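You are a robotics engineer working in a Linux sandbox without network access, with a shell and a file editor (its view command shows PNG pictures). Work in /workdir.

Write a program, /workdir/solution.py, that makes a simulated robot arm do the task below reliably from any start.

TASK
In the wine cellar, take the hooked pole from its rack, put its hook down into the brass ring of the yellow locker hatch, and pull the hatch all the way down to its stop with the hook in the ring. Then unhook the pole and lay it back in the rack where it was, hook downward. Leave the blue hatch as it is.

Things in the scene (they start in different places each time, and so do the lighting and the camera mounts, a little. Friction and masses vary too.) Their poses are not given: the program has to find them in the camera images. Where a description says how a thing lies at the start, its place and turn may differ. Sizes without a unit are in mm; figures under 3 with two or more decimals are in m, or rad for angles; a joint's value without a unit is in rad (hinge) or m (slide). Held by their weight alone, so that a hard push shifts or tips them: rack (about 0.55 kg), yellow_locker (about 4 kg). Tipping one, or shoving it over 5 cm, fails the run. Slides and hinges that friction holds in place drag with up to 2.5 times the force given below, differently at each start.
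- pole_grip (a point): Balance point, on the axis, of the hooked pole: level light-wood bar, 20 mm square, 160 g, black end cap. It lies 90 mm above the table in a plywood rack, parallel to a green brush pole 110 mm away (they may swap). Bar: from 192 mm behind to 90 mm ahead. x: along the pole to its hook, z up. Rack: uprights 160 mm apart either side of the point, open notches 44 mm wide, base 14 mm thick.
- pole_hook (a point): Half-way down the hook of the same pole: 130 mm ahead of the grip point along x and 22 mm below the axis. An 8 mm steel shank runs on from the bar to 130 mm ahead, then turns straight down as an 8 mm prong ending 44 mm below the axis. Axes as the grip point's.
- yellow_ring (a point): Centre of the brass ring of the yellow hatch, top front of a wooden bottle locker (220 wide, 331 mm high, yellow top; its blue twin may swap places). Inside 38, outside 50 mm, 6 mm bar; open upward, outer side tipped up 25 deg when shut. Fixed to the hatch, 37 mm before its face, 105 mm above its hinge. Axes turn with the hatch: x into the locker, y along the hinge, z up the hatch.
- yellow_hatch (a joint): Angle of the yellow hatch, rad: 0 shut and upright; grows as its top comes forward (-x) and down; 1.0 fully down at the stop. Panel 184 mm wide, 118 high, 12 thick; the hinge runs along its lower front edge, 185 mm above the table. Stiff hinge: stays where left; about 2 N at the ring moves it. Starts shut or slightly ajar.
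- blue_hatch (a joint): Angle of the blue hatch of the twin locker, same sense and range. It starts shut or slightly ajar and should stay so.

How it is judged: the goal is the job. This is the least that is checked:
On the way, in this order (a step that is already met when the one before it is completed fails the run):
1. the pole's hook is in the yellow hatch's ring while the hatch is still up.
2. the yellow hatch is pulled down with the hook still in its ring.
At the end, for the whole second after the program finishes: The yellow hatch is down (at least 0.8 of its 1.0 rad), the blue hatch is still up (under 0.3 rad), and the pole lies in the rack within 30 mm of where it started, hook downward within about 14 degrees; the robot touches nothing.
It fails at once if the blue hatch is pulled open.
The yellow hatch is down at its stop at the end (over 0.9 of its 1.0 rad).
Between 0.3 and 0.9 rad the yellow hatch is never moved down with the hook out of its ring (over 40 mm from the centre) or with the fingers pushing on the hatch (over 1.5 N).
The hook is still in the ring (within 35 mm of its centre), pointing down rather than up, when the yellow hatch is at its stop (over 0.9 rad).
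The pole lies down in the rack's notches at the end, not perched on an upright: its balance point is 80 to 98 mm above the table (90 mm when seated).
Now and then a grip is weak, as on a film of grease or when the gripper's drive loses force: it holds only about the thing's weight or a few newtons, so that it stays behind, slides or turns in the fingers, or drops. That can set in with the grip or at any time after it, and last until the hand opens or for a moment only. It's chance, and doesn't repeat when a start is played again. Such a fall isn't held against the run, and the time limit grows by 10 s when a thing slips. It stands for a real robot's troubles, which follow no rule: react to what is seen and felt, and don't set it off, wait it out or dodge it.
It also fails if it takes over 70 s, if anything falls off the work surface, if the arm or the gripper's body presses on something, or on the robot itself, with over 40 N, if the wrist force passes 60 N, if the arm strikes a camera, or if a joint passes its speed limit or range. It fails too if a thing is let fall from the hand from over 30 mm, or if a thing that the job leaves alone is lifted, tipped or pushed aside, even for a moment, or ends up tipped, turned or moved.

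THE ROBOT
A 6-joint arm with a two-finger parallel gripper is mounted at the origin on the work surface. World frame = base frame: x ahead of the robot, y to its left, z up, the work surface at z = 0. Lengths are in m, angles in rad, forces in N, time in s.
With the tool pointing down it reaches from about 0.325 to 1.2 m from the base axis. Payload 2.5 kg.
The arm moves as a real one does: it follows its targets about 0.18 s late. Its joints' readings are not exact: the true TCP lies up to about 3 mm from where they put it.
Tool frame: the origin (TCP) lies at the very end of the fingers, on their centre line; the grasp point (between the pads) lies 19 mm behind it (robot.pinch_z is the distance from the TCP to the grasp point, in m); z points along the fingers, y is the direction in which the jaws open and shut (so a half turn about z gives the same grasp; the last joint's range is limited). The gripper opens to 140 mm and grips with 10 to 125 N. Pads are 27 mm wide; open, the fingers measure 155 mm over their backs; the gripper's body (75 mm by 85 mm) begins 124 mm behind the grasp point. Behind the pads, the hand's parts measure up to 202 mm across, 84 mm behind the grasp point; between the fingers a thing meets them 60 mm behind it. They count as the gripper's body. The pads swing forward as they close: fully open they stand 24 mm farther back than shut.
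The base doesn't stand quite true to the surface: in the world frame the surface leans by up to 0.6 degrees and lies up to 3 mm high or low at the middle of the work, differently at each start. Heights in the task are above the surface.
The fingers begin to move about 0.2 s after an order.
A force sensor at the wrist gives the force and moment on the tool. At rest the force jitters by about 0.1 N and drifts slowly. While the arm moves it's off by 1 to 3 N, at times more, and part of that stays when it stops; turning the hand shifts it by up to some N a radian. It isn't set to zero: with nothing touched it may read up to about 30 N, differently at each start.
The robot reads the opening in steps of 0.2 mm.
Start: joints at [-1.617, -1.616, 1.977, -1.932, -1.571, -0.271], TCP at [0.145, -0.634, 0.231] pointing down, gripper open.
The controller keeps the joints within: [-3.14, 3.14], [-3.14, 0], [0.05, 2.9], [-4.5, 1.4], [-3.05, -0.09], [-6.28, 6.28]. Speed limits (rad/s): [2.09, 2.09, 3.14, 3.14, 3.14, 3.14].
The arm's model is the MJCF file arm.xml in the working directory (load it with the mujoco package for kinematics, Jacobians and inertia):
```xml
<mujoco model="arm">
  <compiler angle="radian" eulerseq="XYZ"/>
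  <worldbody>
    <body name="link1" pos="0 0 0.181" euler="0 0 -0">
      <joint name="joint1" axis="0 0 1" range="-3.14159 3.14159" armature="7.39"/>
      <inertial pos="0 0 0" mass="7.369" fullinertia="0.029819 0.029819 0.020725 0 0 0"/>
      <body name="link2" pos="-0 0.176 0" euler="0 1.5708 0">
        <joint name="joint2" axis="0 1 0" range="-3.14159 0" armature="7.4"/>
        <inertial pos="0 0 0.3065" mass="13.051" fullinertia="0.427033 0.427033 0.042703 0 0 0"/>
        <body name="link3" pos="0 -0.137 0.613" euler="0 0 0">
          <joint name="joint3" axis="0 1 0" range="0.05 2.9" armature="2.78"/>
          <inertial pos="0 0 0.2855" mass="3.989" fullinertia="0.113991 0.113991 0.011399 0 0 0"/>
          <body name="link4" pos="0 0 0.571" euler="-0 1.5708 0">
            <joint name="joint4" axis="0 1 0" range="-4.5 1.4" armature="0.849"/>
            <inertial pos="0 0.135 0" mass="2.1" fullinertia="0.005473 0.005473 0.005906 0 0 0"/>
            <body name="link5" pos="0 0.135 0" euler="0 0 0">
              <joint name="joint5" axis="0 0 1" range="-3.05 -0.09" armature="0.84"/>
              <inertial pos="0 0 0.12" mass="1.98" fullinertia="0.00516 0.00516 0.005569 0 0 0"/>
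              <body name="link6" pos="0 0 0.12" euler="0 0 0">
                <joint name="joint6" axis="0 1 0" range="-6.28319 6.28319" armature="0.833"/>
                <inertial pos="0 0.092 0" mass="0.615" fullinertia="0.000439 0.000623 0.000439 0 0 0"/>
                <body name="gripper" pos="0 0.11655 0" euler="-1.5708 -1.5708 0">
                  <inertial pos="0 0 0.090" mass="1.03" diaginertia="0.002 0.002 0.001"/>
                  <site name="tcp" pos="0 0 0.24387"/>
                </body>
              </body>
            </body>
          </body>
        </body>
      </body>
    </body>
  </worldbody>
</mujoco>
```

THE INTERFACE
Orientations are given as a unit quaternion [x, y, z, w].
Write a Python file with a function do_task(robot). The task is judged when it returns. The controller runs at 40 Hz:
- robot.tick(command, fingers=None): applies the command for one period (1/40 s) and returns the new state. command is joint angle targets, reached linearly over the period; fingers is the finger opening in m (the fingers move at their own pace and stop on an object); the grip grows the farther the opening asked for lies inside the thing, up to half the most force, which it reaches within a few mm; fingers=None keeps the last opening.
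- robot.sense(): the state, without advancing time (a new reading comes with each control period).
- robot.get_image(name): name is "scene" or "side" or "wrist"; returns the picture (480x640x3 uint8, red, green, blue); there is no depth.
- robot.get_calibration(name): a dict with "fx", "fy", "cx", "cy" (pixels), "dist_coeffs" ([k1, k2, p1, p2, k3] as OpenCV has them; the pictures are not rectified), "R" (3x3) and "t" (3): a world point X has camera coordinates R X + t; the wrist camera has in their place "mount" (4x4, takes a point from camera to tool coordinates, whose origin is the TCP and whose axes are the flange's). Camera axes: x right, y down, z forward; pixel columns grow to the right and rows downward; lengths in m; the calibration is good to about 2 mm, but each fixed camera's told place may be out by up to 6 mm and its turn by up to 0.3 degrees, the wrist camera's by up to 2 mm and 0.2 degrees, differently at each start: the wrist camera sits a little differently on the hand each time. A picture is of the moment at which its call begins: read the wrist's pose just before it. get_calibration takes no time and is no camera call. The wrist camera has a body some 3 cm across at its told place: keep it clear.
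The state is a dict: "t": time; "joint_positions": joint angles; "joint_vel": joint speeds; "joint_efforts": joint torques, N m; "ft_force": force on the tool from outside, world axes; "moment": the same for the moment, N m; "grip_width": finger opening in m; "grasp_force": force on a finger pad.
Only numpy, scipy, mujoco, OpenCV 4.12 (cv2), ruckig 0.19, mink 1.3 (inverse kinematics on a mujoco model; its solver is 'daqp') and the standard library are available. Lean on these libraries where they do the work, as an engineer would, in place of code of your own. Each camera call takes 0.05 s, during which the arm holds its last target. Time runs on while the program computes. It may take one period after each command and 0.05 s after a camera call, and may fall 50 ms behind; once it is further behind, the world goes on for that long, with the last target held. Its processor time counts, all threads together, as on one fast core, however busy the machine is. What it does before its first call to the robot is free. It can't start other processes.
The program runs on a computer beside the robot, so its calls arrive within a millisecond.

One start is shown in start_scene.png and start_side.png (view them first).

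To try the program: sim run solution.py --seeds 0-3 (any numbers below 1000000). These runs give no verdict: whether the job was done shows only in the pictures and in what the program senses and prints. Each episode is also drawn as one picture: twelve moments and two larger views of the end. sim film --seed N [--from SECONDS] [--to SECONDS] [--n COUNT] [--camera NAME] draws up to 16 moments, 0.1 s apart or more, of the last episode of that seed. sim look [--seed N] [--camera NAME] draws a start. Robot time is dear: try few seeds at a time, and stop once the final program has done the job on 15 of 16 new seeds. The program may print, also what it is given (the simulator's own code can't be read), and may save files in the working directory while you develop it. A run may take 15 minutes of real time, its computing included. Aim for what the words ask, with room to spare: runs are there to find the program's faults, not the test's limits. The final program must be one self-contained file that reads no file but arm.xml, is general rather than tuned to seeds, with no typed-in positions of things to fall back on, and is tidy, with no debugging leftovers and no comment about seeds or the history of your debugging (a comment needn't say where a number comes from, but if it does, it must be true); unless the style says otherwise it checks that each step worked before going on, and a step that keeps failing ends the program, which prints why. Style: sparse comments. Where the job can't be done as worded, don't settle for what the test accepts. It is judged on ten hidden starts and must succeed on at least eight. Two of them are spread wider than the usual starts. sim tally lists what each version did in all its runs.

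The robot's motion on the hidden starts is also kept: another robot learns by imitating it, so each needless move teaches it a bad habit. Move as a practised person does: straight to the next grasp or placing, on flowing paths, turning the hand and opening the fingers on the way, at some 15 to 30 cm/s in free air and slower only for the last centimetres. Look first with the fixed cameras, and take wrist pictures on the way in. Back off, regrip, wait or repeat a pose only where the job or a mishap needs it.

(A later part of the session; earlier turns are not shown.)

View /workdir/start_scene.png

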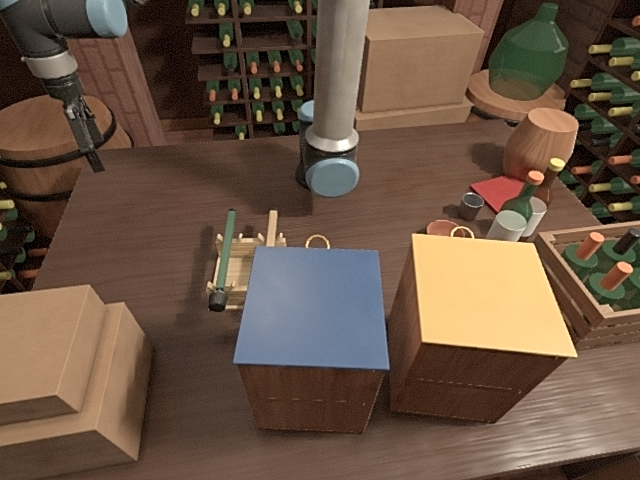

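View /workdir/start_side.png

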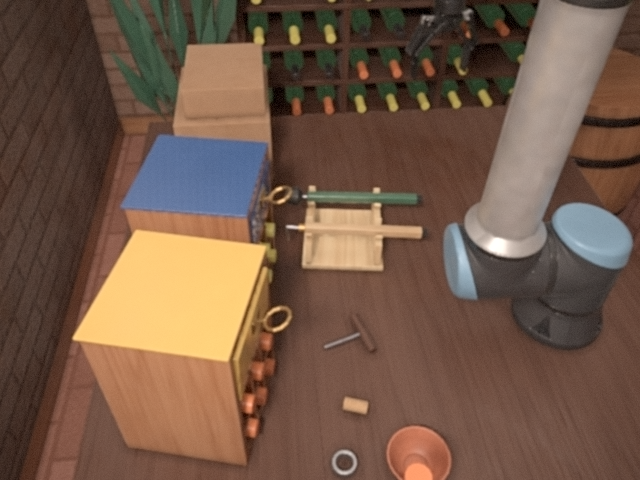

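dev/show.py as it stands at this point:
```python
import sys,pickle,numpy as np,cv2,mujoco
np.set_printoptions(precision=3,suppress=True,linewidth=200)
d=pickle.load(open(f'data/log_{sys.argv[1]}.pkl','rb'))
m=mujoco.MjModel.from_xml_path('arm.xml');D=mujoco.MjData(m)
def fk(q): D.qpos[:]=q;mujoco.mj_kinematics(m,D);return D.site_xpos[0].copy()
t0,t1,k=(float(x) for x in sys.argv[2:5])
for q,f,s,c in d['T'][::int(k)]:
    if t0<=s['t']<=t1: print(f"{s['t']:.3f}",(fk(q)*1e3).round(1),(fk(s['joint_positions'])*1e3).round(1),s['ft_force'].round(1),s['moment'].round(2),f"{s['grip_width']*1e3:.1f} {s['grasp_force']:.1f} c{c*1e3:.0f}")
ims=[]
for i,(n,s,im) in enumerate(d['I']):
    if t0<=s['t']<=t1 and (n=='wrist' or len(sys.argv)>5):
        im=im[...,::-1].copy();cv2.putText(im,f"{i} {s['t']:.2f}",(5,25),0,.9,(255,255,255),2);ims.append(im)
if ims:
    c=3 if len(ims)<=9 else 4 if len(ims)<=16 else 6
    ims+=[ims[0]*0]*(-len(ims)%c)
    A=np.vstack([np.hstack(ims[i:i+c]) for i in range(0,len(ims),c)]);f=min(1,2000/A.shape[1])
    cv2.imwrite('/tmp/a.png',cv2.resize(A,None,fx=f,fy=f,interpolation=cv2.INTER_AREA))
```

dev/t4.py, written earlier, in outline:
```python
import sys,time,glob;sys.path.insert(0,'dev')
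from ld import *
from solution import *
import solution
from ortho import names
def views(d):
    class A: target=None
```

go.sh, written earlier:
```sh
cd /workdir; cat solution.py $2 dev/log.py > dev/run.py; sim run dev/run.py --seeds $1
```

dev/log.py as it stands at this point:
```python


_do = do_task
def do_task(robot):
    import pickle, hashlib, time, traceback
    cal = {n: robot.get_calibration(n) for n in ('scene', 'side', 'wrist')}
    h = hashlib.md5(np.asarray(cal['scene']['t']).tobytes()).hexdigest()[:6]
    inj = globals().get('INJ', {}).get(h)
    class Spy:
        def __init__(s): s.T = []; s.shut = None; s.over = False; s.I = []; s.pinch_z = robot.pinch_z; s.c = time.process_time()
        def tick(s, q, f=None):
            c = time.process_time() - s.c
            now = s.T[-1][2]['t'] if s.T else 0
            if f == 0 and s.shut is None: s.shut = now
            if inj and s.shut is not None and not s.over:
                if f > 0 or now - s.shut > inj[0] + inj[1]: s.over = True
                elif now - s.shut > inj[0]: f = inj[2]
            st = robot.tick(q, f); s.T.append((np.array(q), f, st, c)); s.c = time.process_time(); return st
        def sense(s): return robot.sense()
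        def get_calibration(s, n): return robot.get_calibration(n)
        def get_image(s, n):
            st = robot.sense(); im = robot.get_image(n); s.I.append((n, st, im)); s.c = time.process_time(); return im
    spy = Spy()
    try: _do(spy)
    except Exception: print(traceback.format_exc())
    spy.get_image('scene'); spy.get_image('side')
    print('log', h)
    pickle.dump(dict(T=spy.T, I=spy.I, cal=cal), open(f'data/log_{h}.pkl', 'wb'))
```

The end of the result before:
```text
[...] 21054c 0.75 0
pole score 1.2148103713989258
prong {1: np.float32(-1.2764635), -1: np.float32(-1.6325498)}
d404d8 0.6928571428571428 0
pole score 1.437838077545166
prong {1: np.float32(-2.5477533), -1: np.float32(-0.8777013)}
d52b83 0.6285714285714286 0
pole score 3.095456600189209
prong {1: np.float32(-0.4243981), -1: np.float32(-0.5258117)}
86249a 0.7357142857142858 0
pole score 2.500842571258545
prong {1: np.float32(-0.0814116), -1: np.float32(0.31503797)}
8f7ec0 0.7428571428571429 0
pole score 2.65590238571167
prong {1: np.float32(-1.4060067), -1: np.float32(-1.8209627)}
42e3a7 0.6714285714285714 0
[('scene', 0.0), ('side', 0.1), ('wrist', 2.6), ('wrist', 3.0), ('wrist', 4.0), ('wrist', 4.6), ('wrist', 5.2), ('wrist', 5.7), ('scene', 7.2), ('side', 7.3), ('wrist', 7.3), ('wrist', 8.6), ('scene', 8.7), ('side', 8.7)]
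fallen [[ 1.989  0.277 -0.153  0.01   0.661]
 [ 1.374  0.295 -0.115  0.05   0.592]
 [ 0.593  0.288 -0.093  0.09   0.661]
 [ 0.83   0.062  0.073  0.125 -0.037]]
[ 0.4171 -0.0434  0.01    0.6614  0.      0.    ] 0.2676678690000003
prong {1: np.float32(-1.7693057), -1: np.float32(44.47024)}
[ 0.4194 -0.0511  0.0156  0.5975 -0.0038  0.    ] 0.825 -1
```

```bash
cd /workdir; sed -i "/print('evidence'/d; /print('shift'/d" solution.py; echo "INJ={'42e124':(0.45,99,.0203),'25225f':(1.9,.4,.024),'d52b83':(4.5,.4,.024),'86249a':(9.6,.4,.024)}" > dev/inj.py; sed -i 's/if f > 0 or now/if (f > 0 and not s.low) or now/; s/s.over = False;/s.over = False; s.low = False;/' dev/log.py; python - <<'E'
t=open('/workdir/dev/log.py').read()
t=t.replace("st = robot.tick(q, f); s.T","""st = robot.tick(q, f)
            if inj and inj[1] > 50 and inj[2] > .02 and s.shut and not s.over and st['t'] - s.shut > 1.6: s.over = True
            s.T""")
open('/workdir/dev/log.py','w').write(t)
E
bash dev/go.sh 0-1 dev/inj.py; bash dev/go.sh 4-5 dev/inj.py
```

```text
seed 0: ran (19.95 s, 0.25 s of it while the program computed)
  peaks (forces smoothed over 0.04 s; joint_speed as a share of its limit): {'wrist_N': 23.85, 'joint_speed': 0.32}
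  printed:
    pole score 2.3854169845581055
    refine [ 0.0008 -0.0008  0.0022 -0.0202  0.      0.    ] 0.9357142857142857
    refine [ 0.0003 -0.0004  0.0005  0.0006  0.      0.    ] 0.8357142857142857
    held [-0.      0.0018  0.0245 -0.      0.0003  0.    ] [-0.0002  0.      0.0245 -0.      0.0003  0.    ] 0.018128 61.906081438064575
      4.19 [-0.9 11.7] 1.82 0;The pole slipped in the fingers: taking it back to the rack for a new grip.
    remeasured [-0.0008  0.0018  0.0245  0.      0.2338  0.    ]
      4.94 [-0.   1.1] 1.7 0;laid [-0.0003 -0.0002  0.      0.0006  0.      0.    ] 0.9714285714285714
    prong {1: np.float32(-1.4081216), -1: np.float32(-0.41145766)}
    refine [ 0.0001  0.      0.     -0.0001  0.      0.    ] 0.9428571428571428
    refine [-0.     -0.      0.      0.0001  0.      0.    ] 0.9
    held [ 0.0001  0.0007  0.0245 -0.      0.0003  0.    ] [-0.0001  0.      0.0245 -0.      0.0003  0.    ] 0.018128 61.819825172424316
    ring [ 0.772  -0.2002  0.0032 -0.5579  0.135 ] [-0.0001 -0.0014  0.      0.      0.    ]
    stop 1.0088747955301975 5.659970500671772 1.3196138985024461
    hatch [ 0.771  -0.1991  0.0032 -0.5579  0.9849] [ 0.7711 -0.1995  0.0032 -0.5579  1.0089]
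    laid [-0.0003  0.0012  0.      0.0009  0.      0.    ] 0.8428571428571429
    prong {1: np.float32(-1.7926921), -1: np.float32(-0.62350214)}
    log 42e124
seed 1: ran (33.99 s, 0.42 s of it while the program computed)
  peaks (forces smoothed over 0.04 s; joint_speed as a share of its limit): {'wrist_N': 10.72, 'joint_speed': 0.3}
  printed:
    pole score 3.061263084411621
    refine [ 0.0006  0.002   0.0022 -0.0081  0.      0.    ] 1.0
    refine [ 0.     -0.0002  0.0002 -0.0001  0.      0.    ] 0.875
    held [-0.0003  0.0026  0.0245 -0.      0.0005  0.    ] [-0.0003  0.      0.0245 -0.      0.0005  0.    ] 0.017922 61.89076066017151
    The pole is out of the fingers: looking for it.
    laid [-0.004   0.0027  0.      0.0149  0.      0.    ] 0.17857142857142858
    fallen [[ 2.151  0.273 -0.144  0.01   0.731]
     [ 1.265  0.285 -0.127  0.05   0.731]
     [ 0.652  0.35  -0.153  0.09   0.801]
     [ 0.816  0.059  0.072  0.125  0.033]]
    found [ 0.4121 -0.0241  0.033   0.7158 -0.0757  0.    ] 0.6464285714285715
    prong {1: np.float32(-1.5601575), -1: np.float32(49.355675)}
    The pole is not in its place: fetching it.
    refine [ 0.0002 -0.0002  0.      0.0009  0.      0.    ] 0.9642857142857143
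    refine [-0.0001  0.0001  0.     -0.0001  0.      0.    ] 0.9607142857142857
    held [-0.0001  0.0025  0.0055 -0.      0.0003  0.    ] [-0.0002  0.      0.0055 -0.      0.0003  0.    ] 0.016274 63.088782819233415
      14.82 [0.2 5.4] 1.6 62;laid [-0.0012  0.0047  0.      0.0139  0.      0.    ] 0.8642857142857143
    prong {1: np.float32(-0.020443201), -1: np.float32(43.594807)}
    The pole lies on its side: turning it hook down.
    laid [-0.0005 -0.0091  0.      0.0093  0.      0.    ] 0.9428571428571428
    prong {1: np.float32(-0.19018626), -1: np.float32(0.30121994)}
    refine [-0.      0.      0.      0.0001  0.      0.    ] 0.9214285714285714
    refine [ 0.     -0.      0.      0.0002  0.      0.    ] 0.9
    held [ 0.0001  0.0026  0.0245 -0.      0.0005  0.    ] [-0.0003  0.      0.0245 -0.      0.0005  0.    ] 0.018128 61.79970860481262
    ring [0.6712 0.1542 0.0011 0.2069 0.03  ] [-0.0044  0.002   0.      0.      0.    ]
    stop 1.0040170226592309 7.421042200664247 1.9469831708447263
    hatch [0.6669 0.1529 0.0011 0.2069 0.9658] [0.6671 0.153  0.0011 0.2069 1.004 ]
    laid [0.     0.0007 0.     0.0019 0.     0.    ] 0.8
    prong {1: np.float32(-0.14653325), -1: np.float32(0.6129725)}
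    log 25225f
seed 0 drawn, picture: /workdir/pics/film_30_0.png
seed 1 drawn, picture: /workdir/pics/film_30_1.png
2 run
seed 4: ran (49.23 s, 0.86 s of it while the program computed)
  peaks (forces smoothed over 0.04 s; joint_speed as a share of its limit): {'wrist_N': 13.83, 'joint_speed': 0.54}
  printed:
    pole score 1.437838077545166
    refine [ 0.0037 -0.0005  0.0036 -0.0497  0.      0.    ] 0.7785714285714286
    refine [ 0.0001  0.0001  0.0003 -0.0002  0.      0.    ] 0.7285714285714285
    held [ 0.0001  0.0012  0.0245 -0.      0.0002  0.    ] [-0.0001  0.      0.0245 -0.      0.0002  0.    ] 0.018128 62.031776905059814
    ring [ 0.8238 -0.021   0.0036 -0.196   0.075 ] [-0.0001  0.0003  0.      0.      0.    ]
      8.65 None 1.07 0;The pole slipped in the fingers: taking it back to the rack for a new grip.
    The pole is out of the fingers: looking for it.
    laid [0.0041 0.0059 0.     0.0028 0.     0.    ] 0.10714285714285714
    fallen [[ 1.187  0.433  0.094  0.01  -0.615]
     [ 0.77   0.446  0.11   0.05  -0.685]
     [ 0.666  0.443  0.143  0.09  -0.615]
     [ 0.537  0.444  0.17   0.125 -0.685]]
    found [ 0.5759 -0.0066  0.0182 -0.6534 -0.0268  0.    ] 1.0
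    prong {1: np.float32(-2.365676), -1: np.float32(-19.917969)}
    The pole is not in its place: fetching it.
    refine [ 0.0029 -0.0027  0.     -0.0016  0.      0.    ] 0.8857142857142857
    refine [-0.0057  0.0042  0.     -0.0005  0.      0.    ] 0.8714285714285714
    held [-0.0001  0.0001  0.0056  0.      0.5017 -0.    ] [-0.0009 -0.      0.0056  0.      0.5017 -0.    ] 0.018334 60.79835893615382
      15.81 None 1.06 61;remeasured [ 0.0142  0.0001  0.0056  0.     -0.5796  0.    ]
      16.55 [ 0. -0.] 1.17 61;  17.10 None 1.08 61;remeasured None
    laid [-0.0109 -0.0026  0.      0.0177  0.      0.    ] 0.7357142857142858
    prong {1: np.float32(72.357056), -1: np.float32(-1.3223791)}
    The pole lies on its side: turning it hook down.
    laid [-0.0083 -0.0017  0.      0.0154  0.      0.    ] 0.7214285714285714
    prong {1: np.float32(-3.1465967), -1: np.float32(-1.8442379)}
    refine [-0.0024  0.0042  0.     -0.0009  0.      0.    ] 0.5785714285714286
    The pole is out of the fingers: looking for it.
    laid [0.0014 0.0101 0.     0.0148 0.     0.    ] 0.7714285714285715
    prong {1: np.float32(-1.1587076), -1: np.float32(-0.9122063)}
    refine [0.     0.     0.     0.0002 0.     0.    ] 0.7642857142857142
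    The pole is out of the fingers: looking for it.
    laid [0.0023 0.0023 0.     0.0183 0.     0.    ] 0.6642857142857143
    prong {1: np.float32(-1.210369), -1: np.float32(-0.89068854)}
    refine [ 0.0001  0.      0.     -0.0001  0.      0.    ] 0.6642857142857143
    The pole is out of the fingers: looking for it.
    laid [0.0018 0.0084 0.     0.0109 0.     0.    ] 0.6571428571428571
    prong {1: np.float32(-1.4268216), -1: np.float32(-1.1867827)}
    refine [ 0.     -0.0005  0.     -0.      0.      0.    ] 0.6714285714285714
    held [-0.0002  0.0011  0.0245 -0.      0.0002  0.    ] [-0.0001  0.      0.0245 -0.      0.0002  0.    ] 0.018128 61.256922483444214
      39.93 [-0.2  5.6] 1.39 61;  40.48 [  5.3 -37.1] 1.36 61;The pole slipped in the fingers: taking it back to the rack for a new grip.
    remeasured [0.0025 0.0011 0.0245 0.     0.3163 0.    ]
      41.23 [ -2.8 -40.7] 1.48 61;remeasured [ 0.0223  0.0011  0.0245  0.     -0.6565  0.    ]
      41.98 [-22.8  95.3] 1.43 61;remeasured [ 0.0221  0.0011  0.0245  0.     -0.6554  0.    ]
      42.73 [ 0.5 -0.3] 1.3 61;  43.28 [-21.4  71.9] 1.38 61;remeasured [ 0.0001  0.0011  0.0245  0.     -0.0626  0.    ]
      44.03 [ 22.4 -77.3] 1.51 61;remeasured [-0.0001  0.0011  0.0245  0.      0.147   0.    ]
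      44.78 [  5.1 -56. ] 1.59 61;remeasured [ 0.0231  0.0011  0.0245  0.     -0.6602  0.    ]
      45.53 [-0.6  0.3] 1.45 61;  46.08 [-21.8  67.2] 1.29 61;remeasured [ 0.0025  0.0011  0.0245  0.     -0.1968  0.    ]
      46.83 [  2.7 -12.6] 1.23 61;remeasured [0.0018 0.0011 0.0245 0.     0.2906 0.    ]
      47.58 [ -2.  -37.9] 1.48 61;remeasured [ 0.0007  0.0011  0.0245  0.     -0.0953  0.    ]
    Stopped: the pole keeps slipping on the way to the rack.
    log d52b83
seed 5: ran (25.23 s, 0.36 s of it while the program computed)
  peaks (forces smoothed over 0.04 s; joint_speed as a share of its limit): {'wrist_N': 12.99, 'joint_speed': 0.41}
  printed:
    pole score 3.095456600189209
    refine [ 0.0016 -0.0056 -0.0027 -0.061   0.      0.    ] 0.8857142857142857
    refine [-0.0007  0.0002 -0.001  -0.0002  0.      0.    ] 0.8464285714285714
    held [-0.0001  0.0007  0.0245 -0.      0.0005  0.    ] [-0.0003  0.      0.0245 -0.      0.0005  0.    ] 0.018128 61.903642416000366
    ring [0.7395 0.312  0.0006 0.0099 0.15  ] [0.0011 0.0035 0.     0.     0.    ]
    stop 1.0031902714529062 6.45963315493489 1.9671190406091124
    hatch [0.7377 0.3127 0.0006 0.0099 0.9583] [0.7381 0.3123 0.0006 0.0099 1.0032]
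    The pole is out of the fingers: looking for it.
    laid [-0.0144 -0.0008  0.     -0.0087  0.      0.    ] 0.24285714285714285
    fallen [[ 2.216  0.159 -0.1    0.01  -0.26 ]
     [ 1.218  0.193 -0.109  0.05  -0.26 ]
     [ 0.801  0.238 -0.121  0.09  -0.19 ]
     [ 0.783  0.139  0.048  0.125  0.019]]
    found [ 0.3393 -0.1466  0.0107 -0.2669 -0.0276  0.    ] 0.95
    prong {1: np.float32(-0.56025505), -1: np.float32(0.15786266)}
    The pole is not in its place: fetching it.
    refine [-0.0005  0.0002  0.      0.0003  0.      0.    ] 0.8928571428571429
    refine [ 0.0001 -0.      0.     -0.0003  0.      0.    ] 0.925
    held [ 0.0001  0.0007  0.0055 -0.      0.0007  0.    ] [-0.0004  0.      0.0055 -0.      0.0007  0.    ] 0.016479999999999998 62.3808217048645
    laid [-0.0001  0.0009  0.     -0.0007  0.      0.    ] 0.6642857142857143
    prong {1: np.float32(0.100406975), -1: np.float32(-0.1621272)}
    log 86249a
seed 4 drawn, picture: /workdir/pics/film_32_4.png
seed 5 drawn, picture: /workdir/pics/film_32_5.png
2 run
```

View /workdir/pics/film_32_5.png

```bash
cd /workdir; python dev/show.py 86249a 14 26 1000 x; cp /tmp/a.png /tmp/b.png; python dev/show.py d52b83 8 40 1000
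```

View /tmp/a.png

View /tmp/b.png

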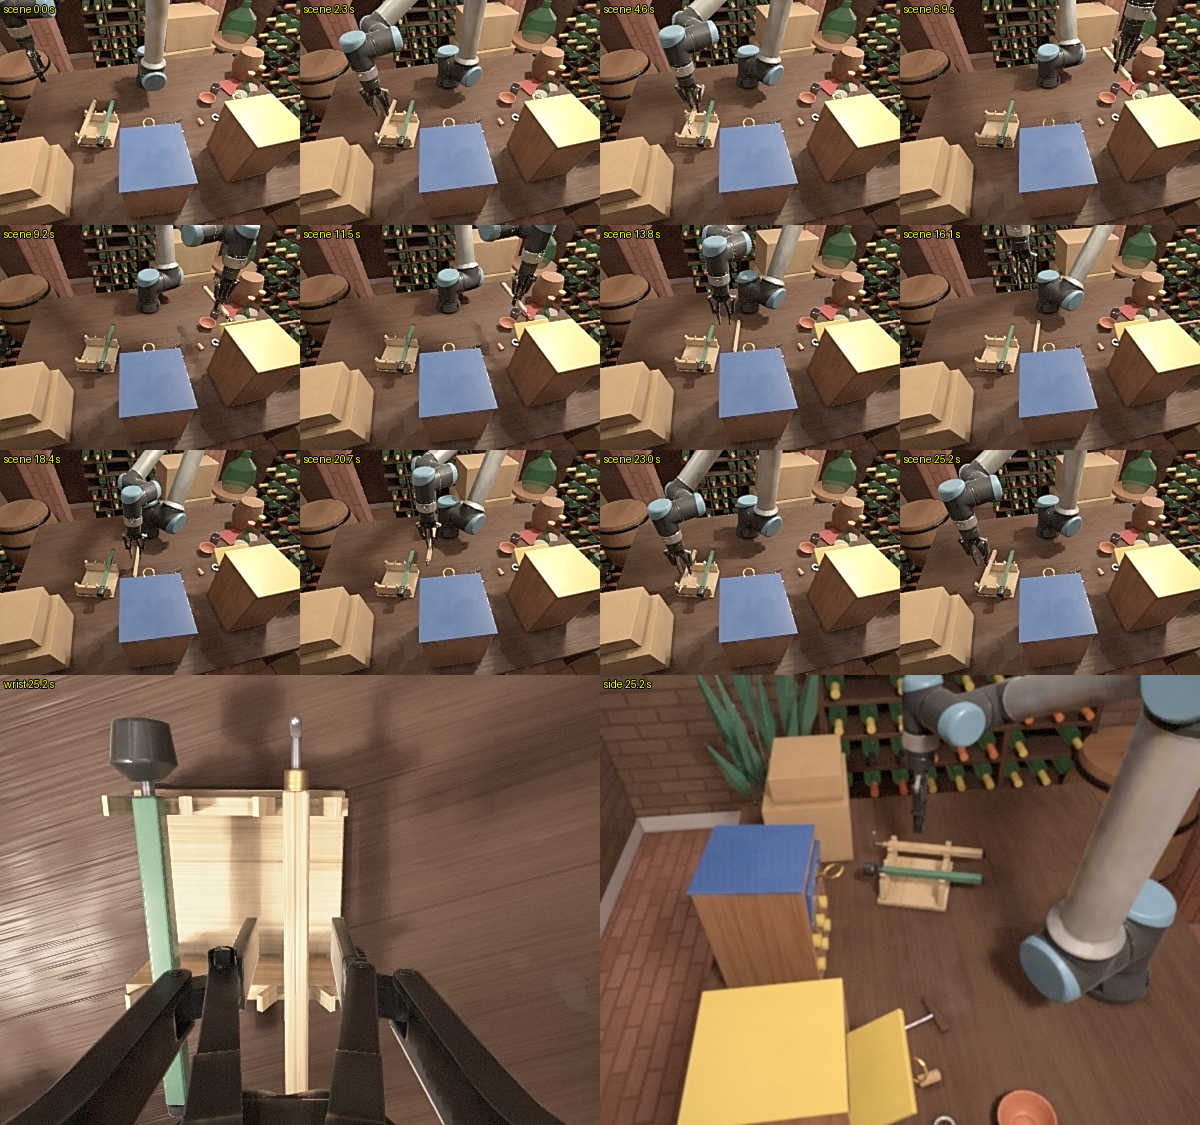

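```text
27.533 [ 418.7 -258.1  159.3] [ 423.7 -253.5  159.1] [-8.7 -1.5 -2.6] [-0.59  1.37 -0.05] -0.0 0.0 c0
```

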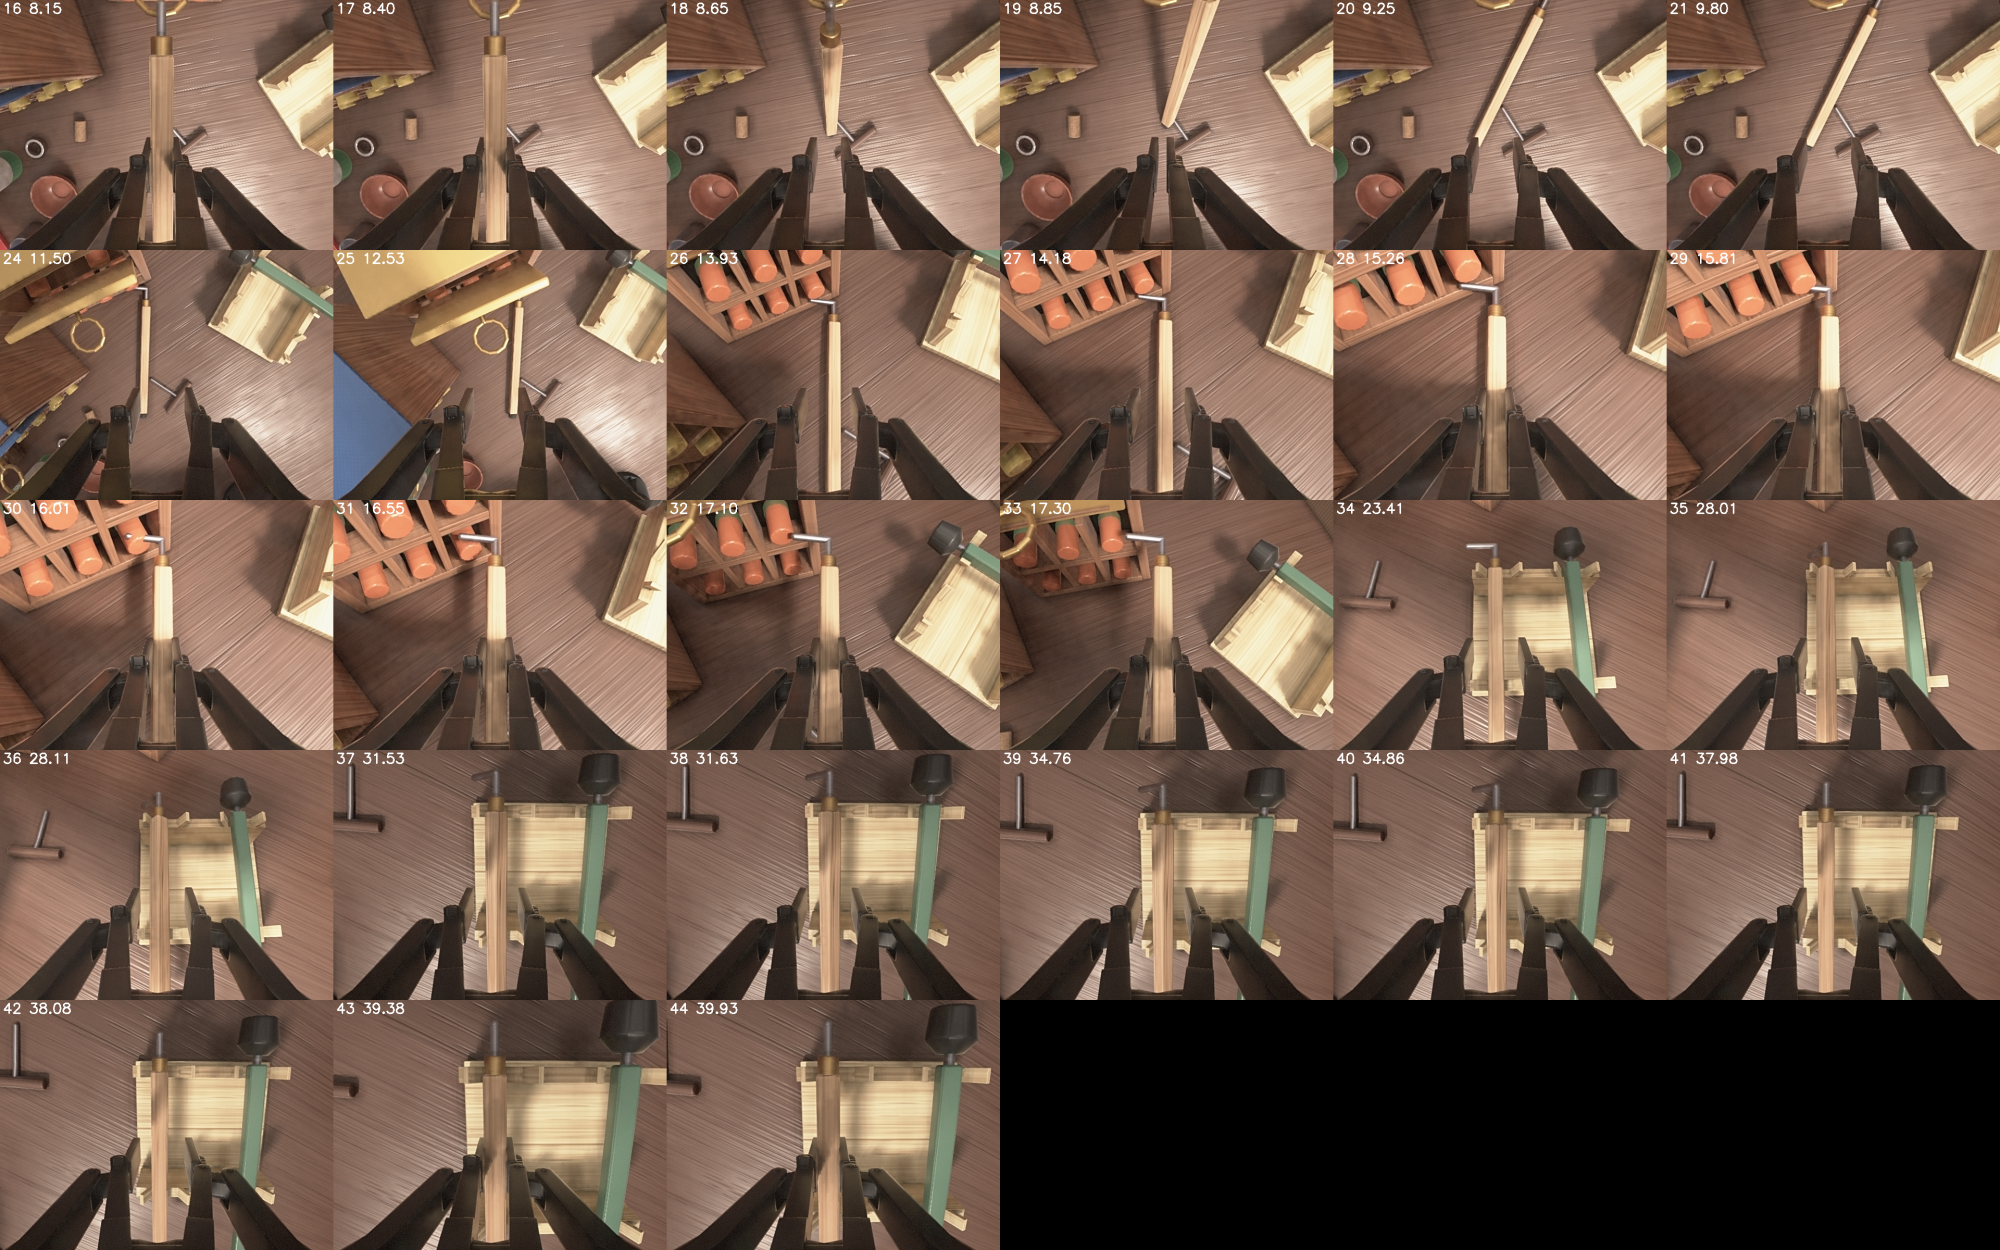

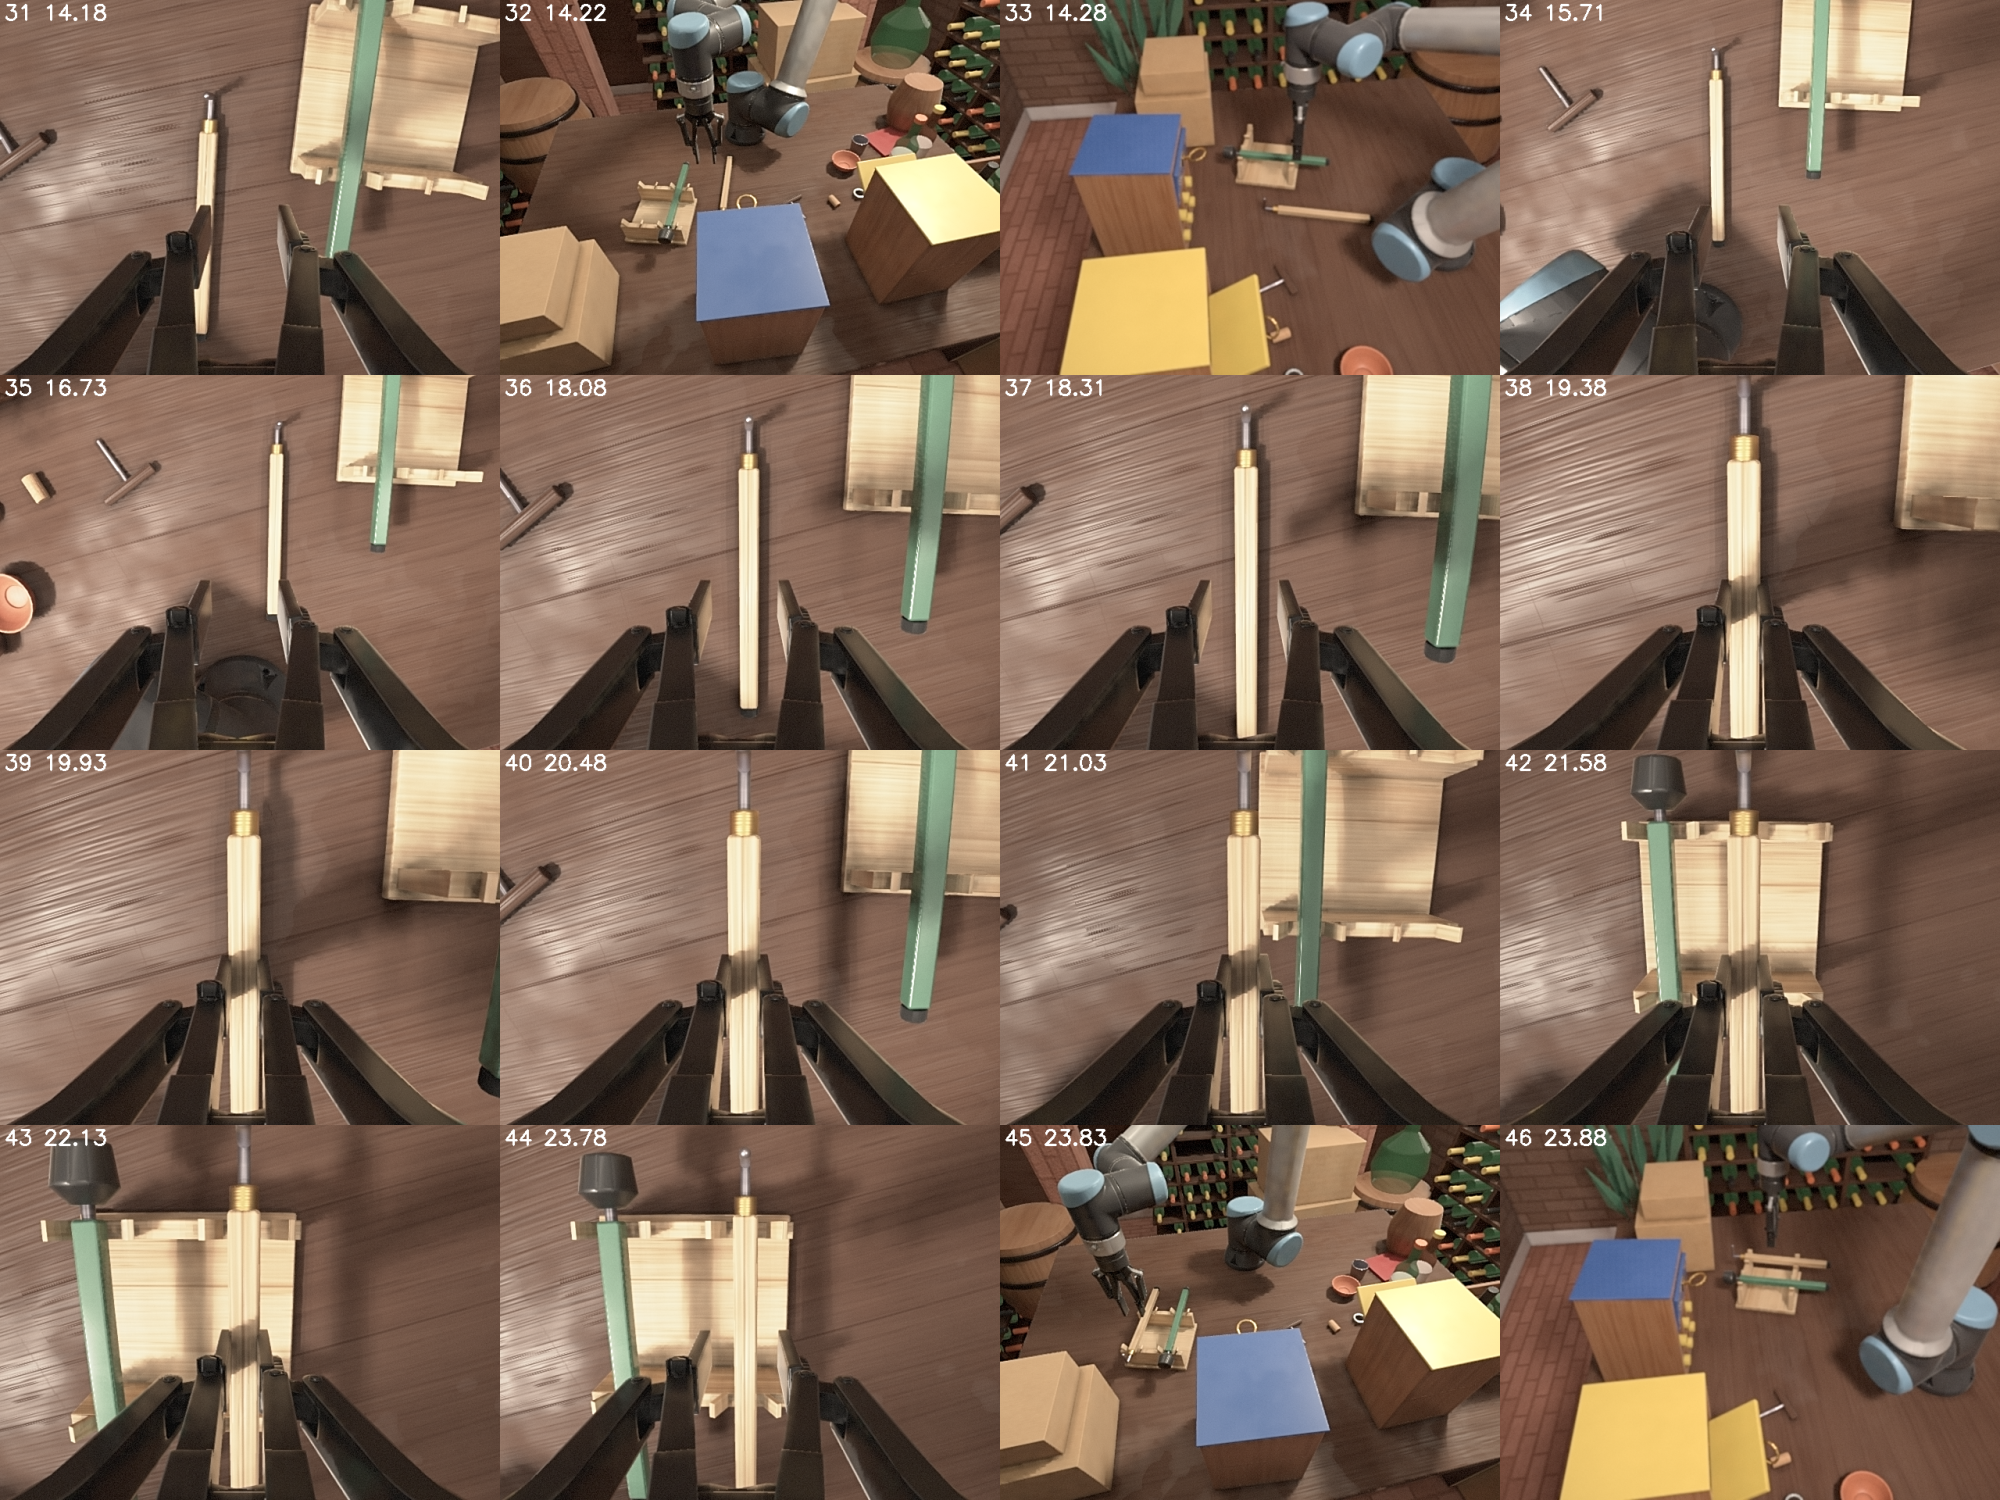

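```bash
cd /workdir; cat > dev/t13.py <<'E'
import sys;sys.path.insert(0,'dev')
from t4 import *
d=pickle.load(open('data/log_d52b83.pkl','rb'));V=views(d)
ids=(4,5,6,8,28,29,32,43,44,45,47,52)
cv2.imwrite('/tmp/a.png',np.hstack([cv2.resize(V[i].image[:200,280:345].astype('u1'),None,fx=2.5,fy=2.5,interpolation=cv2.INTER_CUBIC) for i in ids])[...,::-1])
im=np.full((1000,1950,3),255,'u1')
for k,i in enumerate(ids):
    P=np.log(V[i].image[:200,296:327].mean(1)+10)
    for c,col in ((P[:,0]-P[:,2]-.5,(0,0,0)),(P[:,2]-4.6,(255,0,0)),(P[:,1]-P[:,2]-.3,(0,160,0))):
        cv2.polylines(im,[np.c_[k*162+80+c*100,np.arange(200)*5].astype('i4')],False,col)
cv2.imwrite('/tmp/a.png',np.vstack([cv2.imread('/tmp/a.png')[:,:1940],im[:,:1940]]))
E
python dev/t13.py
```

View /tmp/a.png

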